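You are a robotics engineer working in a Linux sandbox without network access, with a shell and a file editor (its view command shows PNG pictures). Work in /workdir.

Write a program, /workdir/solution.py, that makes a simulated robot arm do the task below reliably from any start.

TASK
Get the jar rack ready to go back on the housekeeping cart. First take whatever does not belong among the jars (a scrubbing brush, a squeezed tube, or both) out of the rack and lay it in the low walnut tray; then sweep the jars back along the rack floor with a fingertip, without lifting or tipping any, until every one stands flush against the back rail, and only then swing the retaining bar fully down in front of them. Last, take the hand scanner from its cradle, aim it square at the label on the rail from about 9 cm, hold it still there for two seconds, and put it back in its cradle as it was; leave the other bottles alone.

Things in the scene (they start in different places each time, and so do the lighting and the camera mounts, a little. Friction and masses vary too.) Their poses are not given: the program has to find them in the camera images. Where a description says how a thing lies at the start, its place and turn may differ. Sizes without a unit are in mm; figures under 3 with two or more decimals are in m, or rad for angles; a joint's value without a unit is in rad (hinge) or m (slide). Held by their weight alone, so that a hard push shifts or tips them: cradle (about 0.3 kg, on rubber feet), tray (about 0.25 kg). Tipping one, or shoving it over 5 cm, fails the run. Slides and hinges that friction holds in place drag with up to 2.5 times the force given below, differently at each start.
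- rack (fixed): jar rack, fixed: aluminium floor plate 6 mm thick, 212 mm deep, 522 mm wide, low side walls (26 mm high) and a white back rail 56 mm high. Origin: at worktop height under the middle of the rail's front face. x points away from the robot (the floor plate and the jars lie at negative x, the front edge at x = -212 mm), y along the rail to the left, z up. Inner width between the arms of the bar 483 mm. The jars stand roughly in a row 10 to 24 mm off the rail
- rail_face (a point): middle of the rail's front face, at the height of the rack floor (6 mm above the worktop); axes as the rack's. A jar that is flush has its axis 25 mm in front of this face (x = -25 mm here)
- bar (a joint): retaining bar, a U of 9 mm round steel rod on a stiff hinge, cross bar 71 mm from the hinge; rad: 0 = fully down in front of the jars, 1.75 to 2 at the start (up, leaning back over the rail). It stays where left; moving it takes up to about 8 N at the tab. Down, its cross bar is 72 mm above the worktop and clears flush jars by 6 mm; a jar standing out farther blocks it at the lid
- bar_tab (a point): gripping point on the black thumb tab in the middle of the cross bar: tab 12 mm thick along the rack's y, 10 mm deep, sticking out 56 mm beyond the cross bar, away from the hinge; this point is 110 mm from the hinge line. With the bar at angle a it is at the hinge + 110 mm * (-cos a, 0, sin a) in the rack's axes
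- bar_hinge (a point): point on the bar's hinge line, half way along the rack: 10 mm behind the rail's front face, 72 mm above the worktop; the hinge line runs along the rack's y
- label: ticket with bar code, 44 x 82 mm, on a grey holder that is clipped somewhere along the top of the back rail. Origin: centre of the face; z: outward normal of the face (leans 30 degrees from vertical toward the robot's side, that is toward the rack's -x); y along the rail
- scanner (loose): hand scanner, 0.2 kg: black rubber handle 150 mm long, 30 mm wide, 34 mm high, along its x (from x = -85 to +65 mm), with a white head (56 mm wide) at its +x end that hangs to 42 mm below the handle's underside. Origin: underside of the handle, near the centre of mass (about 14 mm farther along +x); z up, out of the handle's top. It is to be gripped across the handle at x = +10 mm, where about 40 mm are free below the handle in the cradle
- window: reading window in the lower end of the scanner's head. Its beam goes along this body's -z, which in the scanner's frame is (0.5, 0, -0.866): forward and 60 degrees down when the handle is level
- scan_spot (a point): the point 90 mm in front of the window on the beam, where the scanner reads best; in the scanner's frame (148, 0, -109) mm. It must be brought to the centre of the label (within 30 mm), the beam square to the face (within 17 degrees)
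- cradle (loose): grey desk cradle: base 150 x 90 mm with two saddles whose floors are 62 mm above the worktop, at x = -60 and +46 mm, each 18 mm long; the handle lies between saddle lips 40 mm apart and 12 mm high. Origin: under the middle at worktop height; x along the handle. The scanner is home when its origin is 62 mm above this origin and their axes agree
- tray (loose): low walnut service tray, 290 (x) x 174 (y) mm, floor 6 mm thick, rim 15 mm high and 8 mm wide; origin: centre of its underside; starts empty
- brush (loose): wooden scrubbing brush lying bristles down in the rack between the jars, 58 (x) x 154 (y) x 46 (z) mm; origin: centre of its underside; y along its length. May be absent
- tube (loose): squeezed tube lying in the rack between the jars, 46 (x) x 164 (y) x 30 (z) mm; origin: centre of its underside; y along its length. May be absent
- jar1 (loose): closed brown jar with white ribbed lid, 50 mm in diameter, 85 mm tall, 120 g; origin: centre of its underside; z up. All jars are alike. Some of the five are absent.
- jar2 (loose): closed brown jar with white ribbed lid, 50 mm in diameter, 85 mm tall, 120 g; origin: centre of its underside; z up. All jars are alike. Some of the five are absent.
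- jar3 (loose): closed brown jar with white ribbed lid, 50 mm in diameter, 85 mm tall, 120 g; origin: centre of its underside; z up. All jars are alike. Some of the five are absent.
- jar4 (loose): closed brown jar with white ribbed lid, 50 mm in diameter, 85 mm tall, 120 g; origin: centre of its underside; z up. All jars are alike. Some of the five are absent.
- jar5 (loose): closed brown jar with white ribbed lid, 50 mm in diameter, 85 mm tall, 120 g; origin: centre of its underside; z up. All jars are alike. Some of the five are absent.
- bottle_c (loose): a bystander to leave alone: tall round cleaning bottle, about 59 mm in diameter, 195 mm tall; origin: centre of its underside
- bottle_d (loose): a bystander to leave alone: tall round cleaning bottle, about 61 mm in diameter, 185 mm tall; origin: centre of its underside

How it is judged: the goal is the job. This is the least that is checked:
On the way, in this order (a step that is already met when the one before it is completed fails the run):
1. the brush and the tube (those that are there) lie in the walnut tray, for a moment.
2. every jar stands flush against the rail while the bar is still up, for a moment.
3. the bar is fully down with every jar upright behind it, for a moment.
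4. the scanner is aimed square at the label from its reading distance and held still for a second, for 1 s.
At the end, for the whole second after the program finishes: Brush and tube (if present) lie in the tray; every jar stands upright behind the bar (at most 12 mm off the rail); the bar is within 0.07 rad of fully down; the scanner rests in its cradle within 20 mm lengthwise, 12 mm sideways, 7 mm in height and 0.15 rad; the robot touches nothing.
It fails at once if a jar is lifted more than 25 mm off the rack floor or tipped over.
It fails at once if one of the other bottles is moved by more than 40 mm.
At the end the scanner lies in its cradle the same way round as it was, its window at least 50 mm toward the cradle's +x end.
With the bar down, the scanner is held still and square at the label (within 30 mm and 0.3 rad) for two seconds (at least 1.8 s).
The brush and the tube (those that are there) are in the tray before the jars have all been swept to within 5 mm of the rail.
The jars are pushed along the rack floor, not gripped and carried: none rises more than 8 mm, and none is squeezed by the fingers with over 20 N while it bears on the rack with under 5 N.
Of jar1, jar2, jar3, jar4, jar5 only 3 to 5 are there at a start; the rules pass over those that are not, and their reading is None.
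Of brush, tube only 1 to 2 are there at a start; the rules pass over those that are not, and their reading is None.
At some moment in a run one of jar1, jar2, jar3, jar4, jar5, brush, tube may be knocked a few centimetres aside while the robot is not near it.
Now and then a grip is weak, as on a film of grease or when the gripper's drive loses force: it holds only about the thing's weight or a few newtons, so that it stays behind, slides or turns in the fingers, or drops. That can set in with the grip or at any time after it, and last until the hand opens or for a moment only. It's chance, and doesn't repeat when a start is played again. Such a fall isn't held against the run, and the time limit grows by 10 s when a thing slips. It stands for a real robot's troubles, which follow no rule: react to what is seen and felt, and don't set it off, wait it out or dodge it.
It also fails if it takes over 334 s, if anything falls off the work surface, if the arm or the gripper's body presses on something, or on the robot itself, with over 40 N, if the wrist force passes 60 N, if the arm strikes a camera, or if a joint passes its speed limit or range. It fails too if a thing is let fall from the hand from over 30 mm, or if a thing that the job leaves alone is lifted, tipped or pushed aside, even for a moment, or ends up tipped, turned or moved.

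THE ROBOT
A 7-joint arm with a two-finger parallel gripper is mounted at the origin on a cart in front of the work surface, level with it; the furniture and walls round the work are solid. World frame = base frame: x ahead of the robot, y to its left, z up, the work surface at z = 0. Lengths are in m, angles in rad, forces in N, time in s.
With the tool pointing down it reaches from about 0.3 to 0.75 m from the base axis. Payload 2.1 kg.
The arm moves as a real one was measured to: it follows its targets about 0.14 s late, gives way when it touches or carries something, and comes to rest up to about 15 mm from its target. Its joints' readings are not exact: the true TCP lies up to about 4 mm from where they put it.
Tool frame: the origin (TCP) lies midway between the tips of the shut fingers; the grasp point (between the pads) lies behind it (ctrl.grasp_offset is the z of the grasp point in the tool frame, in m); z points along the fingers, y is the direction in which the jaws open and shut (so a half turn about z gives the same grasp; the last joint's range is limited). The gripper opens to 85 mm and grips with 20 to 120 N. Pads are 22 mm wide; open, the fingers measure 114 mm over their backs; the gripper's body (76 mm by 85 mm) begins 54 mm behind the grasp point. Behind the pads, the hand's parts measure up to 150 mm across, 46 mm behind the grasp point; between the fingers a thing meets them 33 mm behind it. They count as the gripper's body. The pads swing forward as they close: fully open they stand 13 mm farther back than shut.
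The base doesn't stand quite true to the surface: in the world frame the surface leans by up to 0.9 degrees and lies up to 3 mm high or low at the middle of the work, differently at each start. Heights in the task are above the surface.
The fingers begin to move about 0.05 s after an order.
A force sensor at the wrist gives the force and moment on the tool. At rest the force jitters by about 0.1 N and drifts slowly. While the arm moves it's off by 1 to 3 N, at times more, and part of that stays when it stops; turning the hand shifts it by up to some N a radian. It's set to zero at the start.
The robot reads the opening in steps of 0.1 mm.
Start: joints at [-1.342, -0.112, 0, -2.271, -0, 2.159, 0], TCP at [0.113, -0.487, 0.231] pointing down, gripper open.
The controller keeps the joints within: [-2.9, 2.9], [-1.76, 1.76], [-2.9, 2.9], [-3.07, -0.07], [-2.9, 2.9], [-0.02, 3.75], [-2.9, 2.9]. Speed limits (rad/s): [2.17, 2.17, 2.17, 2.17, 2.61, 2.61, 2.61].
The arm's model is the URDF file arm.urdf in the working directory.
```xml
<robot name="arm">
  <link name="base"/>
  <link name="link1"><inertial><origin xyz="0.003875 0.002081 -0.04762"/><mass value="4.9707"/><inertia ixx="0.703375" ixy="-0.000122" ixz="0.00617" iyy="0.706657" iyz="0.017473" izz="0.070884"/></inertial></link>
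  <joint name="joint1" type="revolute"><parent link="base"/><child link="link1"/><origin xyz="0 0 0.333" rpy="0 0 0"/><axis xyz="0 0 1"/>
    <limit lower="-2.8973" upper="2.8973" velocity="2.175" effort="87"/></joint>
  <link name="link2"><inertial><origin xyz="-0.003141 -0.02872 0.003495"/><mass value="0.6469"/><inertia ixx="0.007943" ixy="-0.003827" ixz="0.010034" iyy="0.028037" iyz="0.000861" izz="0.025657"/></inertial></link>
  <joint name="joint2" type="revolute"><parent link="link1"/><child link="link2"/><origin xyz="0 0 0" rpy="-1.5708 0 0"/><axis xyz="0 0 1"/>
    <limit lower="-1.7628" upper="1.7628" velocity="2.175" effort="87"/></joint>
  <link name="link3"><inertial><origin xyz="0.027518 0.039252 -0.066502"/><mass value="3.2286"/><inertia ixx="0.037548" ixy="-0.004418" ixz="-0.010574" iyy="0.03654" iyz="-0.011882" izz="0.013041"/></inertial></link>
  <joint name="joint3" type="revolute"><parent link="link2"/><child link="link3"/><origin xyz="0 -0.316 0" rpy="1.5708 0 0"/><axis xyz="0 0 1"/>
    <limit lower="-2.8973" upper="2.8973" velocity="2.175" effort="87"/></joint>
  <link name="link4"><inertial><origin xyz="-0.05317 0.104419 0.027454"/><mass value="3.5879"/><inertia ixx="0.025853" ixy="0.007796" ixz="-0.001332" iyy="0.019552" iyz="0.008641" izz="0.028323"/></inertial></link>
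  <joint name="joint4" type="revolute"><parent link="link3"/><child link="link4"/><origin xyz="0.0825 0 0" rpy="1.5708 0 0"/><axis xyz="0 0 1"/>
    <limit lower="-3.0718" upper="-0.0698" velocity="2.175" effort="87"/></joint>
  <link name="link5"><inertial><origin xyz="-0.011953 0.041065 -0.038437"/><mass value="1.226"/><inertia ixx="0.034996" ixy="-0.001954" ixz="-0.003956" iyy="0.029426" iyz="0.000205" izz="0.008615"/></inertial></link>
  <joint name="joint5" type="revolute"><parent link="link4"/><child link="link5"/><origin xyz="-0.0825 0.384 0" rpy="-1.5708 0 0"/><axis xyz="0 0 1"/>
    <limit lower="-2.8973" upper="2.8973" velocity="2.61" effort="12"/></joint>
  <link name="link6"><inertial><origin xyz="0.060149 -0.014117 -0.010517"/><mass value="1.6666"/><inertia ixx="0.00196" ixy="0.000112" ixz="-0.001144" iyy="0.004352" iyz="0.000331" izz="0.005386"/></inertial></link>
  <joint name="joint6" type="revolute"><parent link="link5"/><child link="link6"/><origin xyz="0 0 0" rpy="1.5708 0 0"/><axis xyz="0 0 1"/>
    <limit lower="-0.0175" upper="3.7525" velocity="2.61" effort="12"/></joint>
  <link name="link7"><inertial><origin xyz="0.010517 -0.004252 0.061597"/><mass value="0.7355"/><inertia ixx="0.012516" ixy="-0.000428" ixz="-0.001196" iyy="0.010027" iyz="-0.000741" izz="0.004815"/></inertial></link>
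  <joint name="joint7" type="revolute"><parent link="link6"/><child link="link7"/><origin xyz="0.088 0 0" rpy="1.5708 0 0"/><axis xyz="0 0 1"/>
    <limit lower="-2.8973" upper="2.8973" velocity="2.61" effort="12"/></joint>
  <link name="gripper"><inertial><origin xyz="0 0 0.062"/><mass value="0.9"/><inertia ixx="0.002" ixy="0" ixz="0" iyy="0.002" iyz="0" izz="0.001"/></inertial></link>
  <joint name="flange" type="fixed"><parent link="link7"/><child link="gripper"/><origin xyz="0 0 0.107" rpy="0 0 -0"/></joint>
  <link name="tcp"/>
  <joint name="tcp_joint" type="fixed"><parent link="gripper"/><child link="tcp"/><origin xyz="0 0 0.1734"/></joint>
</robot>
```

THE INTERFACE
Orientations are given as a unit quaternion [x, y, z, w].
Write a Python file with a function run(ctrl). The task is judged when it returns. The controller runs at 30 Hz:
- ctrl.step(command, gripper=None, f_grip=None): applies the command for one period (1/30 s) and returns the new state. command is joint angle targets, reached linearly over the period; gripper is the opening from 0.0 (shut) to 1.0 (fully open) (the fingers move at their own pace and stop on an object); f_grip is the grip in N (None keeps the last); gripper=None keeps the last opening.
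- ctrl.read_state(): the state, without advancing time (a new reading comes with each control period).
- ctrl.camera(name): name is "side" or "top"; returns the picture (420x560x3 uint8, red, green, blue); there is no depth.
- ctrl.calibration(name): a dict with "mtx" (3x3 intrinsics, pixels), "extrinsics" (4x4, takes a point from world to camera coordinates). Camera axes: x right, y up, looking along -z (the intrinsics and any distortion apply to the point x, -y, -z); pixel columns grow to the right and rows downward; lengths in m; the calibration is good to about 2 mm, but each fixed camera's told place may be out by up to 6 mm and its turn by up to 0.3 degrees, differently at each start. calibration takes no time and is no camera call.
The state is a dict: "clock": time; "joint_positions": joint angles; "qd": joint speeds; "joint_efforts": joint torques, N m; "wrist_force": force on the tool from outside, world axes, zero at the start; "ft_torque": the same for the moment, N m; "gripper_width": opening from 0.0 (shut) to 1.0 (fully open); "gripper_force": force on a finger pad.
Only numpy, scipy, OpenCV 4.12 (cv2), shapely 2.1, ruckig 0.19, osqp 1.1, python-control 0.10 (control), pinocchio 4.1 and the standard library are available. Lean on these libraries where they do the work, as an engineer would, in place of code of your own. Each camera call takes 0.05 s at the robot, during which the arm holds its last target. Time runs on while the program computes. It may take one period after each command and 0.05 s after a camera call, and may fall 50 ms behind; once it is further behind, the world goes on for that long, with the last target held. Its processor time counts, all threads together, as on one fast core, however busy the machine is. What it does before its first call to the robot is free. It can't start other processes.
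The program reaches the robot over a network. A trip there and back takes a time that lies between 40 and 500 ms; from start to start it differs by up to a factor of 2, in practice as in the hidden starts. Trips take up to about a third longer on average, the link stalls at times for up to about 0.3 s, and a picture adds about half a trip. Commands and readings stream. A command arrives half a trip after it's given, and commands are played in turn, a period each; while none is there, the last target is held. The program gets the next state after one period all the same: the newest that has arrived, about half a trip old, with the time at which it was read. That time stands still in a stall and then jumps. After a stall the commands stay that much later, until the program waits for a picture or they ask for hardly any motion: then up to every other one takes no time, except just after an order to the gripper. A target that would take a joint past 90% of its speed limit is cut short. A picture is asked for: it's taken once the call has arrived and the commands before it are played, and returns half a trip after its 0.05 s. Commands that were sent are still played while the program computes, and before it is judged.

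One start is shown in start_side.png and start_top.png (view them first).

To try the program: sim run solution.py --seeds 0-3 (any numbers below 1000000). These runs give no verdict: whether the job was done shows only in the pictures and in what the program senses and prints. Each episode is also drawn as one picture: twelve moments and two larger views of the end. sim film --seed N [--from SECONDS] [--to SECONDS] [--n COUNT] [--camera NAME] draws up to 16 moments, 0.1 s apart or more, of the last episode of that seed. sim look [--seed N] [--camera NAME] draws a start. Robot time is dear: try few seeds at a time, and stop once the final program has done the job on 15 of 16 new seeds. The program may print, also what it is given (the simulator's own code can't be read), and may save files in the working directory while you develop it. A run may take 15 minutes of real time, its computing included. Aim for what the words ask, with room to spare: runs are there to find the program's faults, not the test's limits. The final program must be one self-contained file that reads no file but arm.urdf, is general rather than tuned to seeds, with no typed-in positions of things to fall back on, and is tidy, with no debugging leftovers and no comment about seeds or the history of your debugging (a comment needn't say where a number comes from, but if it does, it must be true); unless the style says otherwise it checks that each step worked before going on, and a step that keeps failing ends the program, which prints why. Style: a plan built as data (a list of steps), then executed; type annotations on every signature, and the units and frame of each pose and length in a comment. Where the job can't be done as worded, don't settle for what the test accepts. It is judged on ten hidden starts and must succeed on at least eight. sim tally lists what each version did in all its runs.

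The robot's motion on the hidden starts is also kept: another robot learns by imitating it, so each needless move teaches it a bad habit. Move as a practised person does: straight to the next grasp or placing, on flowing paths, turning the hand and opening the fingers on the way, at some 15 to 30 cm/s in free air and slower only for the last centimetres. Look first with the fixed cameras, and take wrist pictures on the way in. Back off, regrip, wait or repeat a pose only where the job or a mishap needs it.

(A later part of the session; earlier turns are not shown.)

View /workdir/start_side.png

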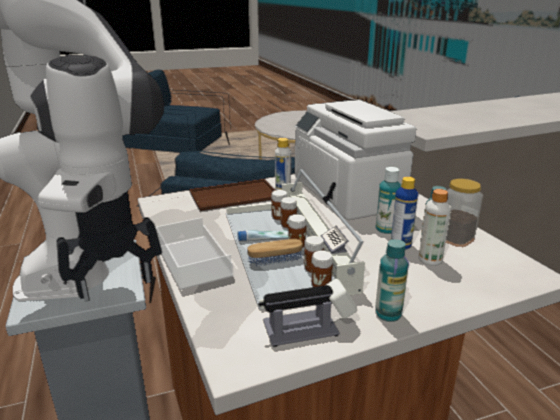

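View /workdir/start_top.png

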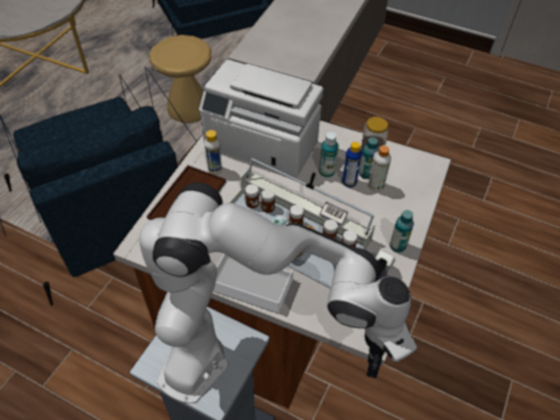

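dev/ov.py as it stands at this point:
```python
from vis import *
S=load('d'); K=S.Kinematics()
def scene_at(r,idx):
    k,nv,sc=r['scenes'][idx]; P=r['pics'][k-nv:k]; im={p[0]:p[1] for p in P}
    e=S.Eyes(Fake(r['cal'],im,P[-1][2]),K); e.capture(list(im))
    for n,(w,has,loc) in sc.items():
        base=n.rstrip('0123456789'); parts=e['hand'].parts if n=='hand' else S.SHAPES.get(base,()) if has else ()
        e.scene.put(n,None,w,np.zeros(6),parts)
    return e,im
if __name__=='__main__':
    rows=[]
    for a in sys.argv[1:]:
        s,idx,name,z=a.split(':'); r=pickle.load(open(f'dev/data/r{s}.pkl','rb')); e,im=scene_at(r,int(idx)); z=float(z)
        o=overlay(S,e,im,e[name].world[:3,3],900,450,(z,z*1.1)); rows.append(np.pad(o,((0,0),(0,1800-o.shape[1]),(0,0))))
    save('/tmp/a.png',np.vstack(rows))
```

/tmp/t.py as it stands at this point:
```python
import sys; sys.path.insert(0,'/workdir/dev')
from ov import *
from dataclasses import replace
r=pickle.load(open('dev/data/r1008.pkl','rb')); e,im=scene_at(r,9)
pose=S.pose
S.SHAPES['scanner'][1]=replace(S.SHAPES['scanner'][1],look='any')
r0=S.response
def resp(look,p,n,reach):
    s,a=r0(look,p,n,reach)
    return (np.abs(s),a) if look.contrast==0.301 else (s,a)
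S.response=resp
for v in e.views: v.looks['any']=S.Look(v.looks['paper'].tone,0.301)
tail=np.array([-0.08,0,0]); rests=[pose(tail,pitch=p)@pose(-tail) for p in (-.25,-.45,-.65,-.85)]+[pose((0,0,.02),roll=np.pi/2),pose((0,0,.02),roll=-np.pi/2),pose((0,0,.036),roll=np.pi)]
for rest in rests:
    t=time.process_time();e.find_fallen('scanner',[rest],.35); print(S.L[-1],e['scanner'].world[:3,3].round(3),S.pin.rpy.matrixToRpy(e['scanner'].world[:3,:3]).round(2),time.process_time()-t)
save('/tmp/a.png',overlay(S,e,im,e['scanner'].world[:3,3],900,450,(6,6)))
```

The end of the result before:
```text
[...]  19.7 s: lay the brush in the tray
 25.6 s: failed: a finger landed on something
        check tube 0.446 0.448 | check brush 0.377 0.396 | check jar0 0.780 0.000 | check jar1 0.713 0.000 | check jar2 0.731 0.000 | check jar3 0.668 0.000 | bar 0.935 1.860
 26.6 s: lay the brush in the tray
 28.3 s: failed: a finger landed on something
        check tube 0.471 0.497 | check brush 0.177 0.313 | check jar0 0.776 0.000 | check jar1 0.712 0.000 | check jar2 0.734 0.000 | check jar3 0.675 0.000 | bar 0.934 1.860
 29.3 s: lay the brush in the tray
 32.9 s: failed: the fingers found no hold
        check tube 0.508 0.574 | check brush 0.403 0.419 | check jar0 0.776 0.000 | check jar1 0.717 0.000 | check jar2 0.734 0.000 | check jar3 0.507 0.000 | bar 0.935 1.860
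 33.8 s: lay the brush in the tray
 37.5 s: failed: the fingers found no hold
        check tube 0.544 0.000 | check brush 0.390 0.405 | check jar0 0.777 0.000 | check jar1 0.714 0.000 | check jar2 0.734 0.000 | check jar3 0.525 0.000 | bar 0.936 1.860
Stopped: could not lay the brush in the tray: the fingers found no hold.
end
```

```bash
cd /workdir/dev; python - <<'E'
import pickle,numpy as np,pinocchio as pin
r=pickle.load(open('data/r4.pkl','rb'))
for i,s in enumerate(r['scenes']):
    if 'brush' in s[2]: w=s[2]['brush'][0]; print(i,s[0],w[:3,3].round(3),pin.rpy.matrixToRpy(w[:3,:3]).round(2))
E
cp data/r4.pkl data/r1004.pkl; python ov.py 4:5:brush:6 4:-1:brush:6
```

View /tmp/a.png

```text
1 2 [0.53  0.051 0.007] [-0.    0.01  0.02]
2 4 [0.529 0.052 0.006] [0.   0.01 0.01]
3 6 [0.529 0.052 0.006] [0.   0.01 0.01]
4 6 [0.529 0.052 0.006] [0.   0.01 0.01]
5 8 [0.529 0.052 0.006] [0.   0.01 0.01]
6 8 [0.46  0.214 0.042] [-1.57 -0.   -0.04]
7 10 [0.462 0.206 0.044] [-1.57  0.03 -0.04]
8 10 [0.462 0.206 0.044] [-1.57  0.03 -0.04]
9 12 [0.467 0.149 0.04 ] [-1.57  0.04  0.11]
10 12 [0.466 0.149 0.04 ] [-1.57  0.04  0.11]
11 14 [0.474 0.155 0.037] [-1.57  0.    0.11]
12 14 [0.474 0.155 0.037] [-1.57  0.    0.11]
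13 16 [0.472 0.161 0.034] [-1.57 -0.02  0.11]
14 16 [0.472 0.161 0.034] [-1.57 -0.02  0.11]
```

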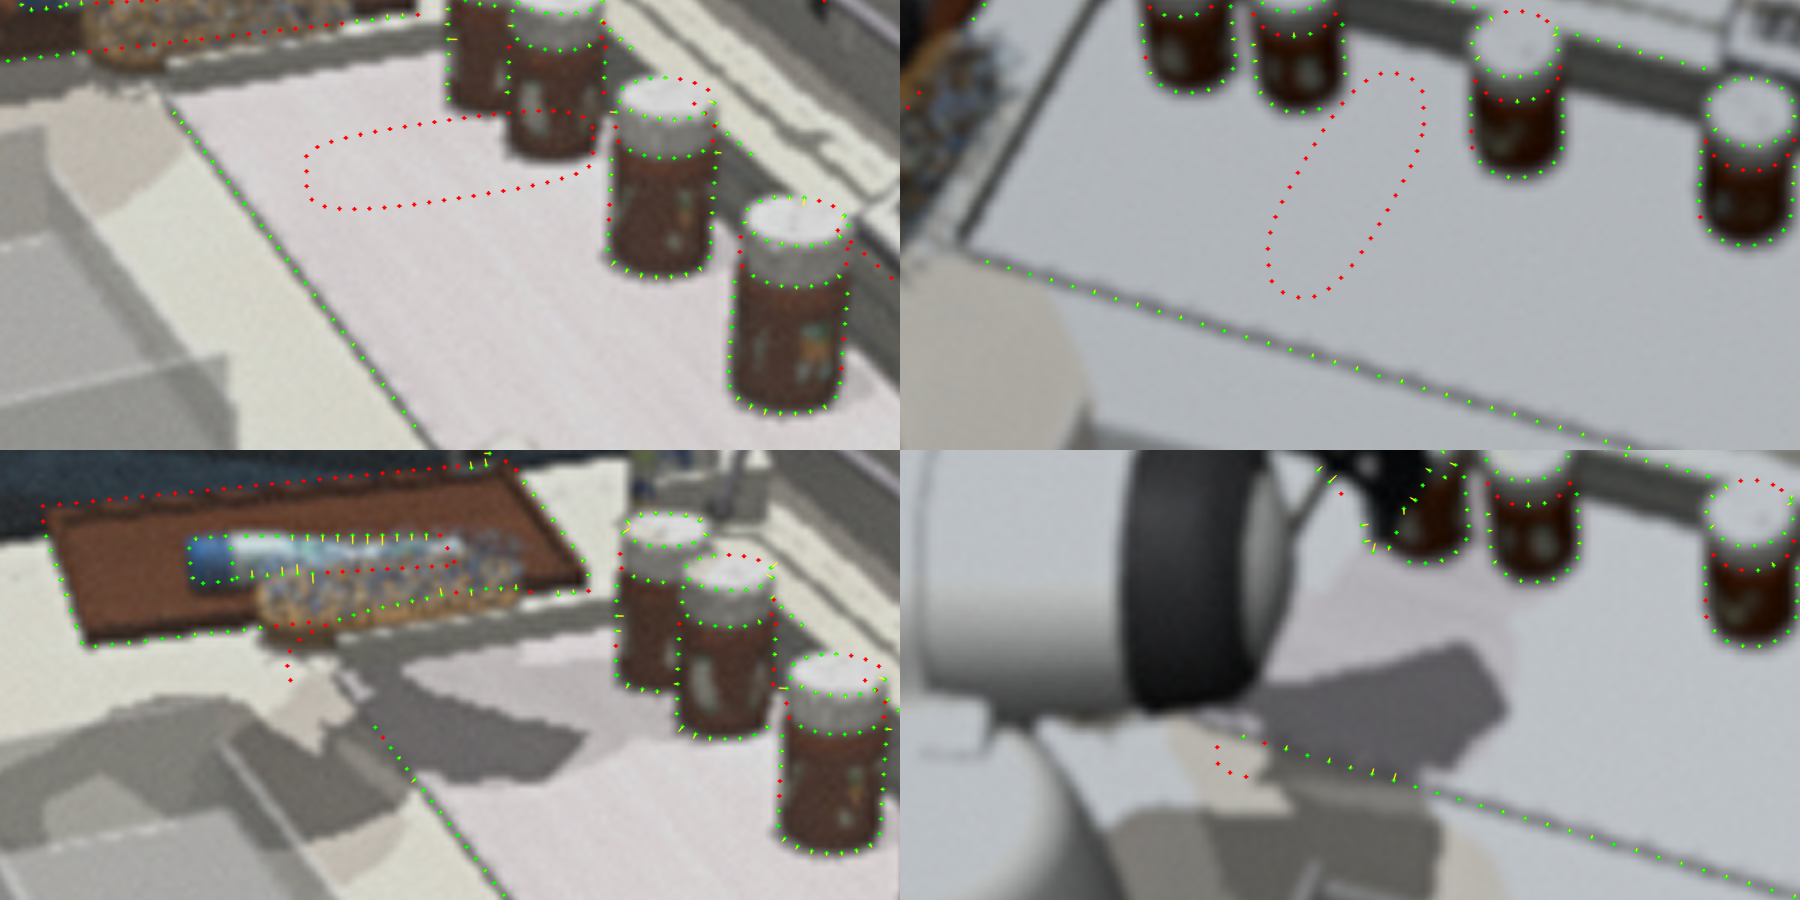

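```bash
cd /workdir; cat > /tmp/t.py <<'E'
import sys; sys.path.insert(0,'/workdir/dev')
from ov import *
ramp=S.ramp; rows=[]
for seed,idx in((1004,6),(1004,1),(6,-1)):
  r=pickle.load(open(f'dev/data/r{seed}.pkl','rb')); e,im=scene_at(r,idx); out=[]
  for v,n in zip(e.views,im):
    red,green,blue=cv2.split(cv2.GaussianBlur(im[n].astype('f4')/e.white[n],(0,0),.6)); light=(red+green+blue)/3; level=light+.15
    wood=v.looks['wood'].inside; br=ramp((blue-red)/level,.05,.12)*ramp(light,.7,.55)*ramp(light,.08,.15)
    m=cv2.GaussianBlur(cv2.morphologyEx(np.maximum(wood,br),cv2.MORPH_CLOSE,np.ones((5,5))),(0,0),.6)
    uv=v.project(e['brush'].world[None,:3,3])[0][0]; z=3.5; o=np.array([225,150])-z*uv; A=np.array([[z,0,o[0]],[0,z,o[1]]])
    out+=[cv2.warpAffine(x,A,(450,300),flags=cv2.INTER_CUBIC) for x in (im[n],(np.dstack([wood,m,br])*255).astype('u1'))]
  rows.append(np.hstack(out))
save('/tmp/a.png',np.vstack(rows))
E
python /tmp/t.py
```

View /tmp/a.png

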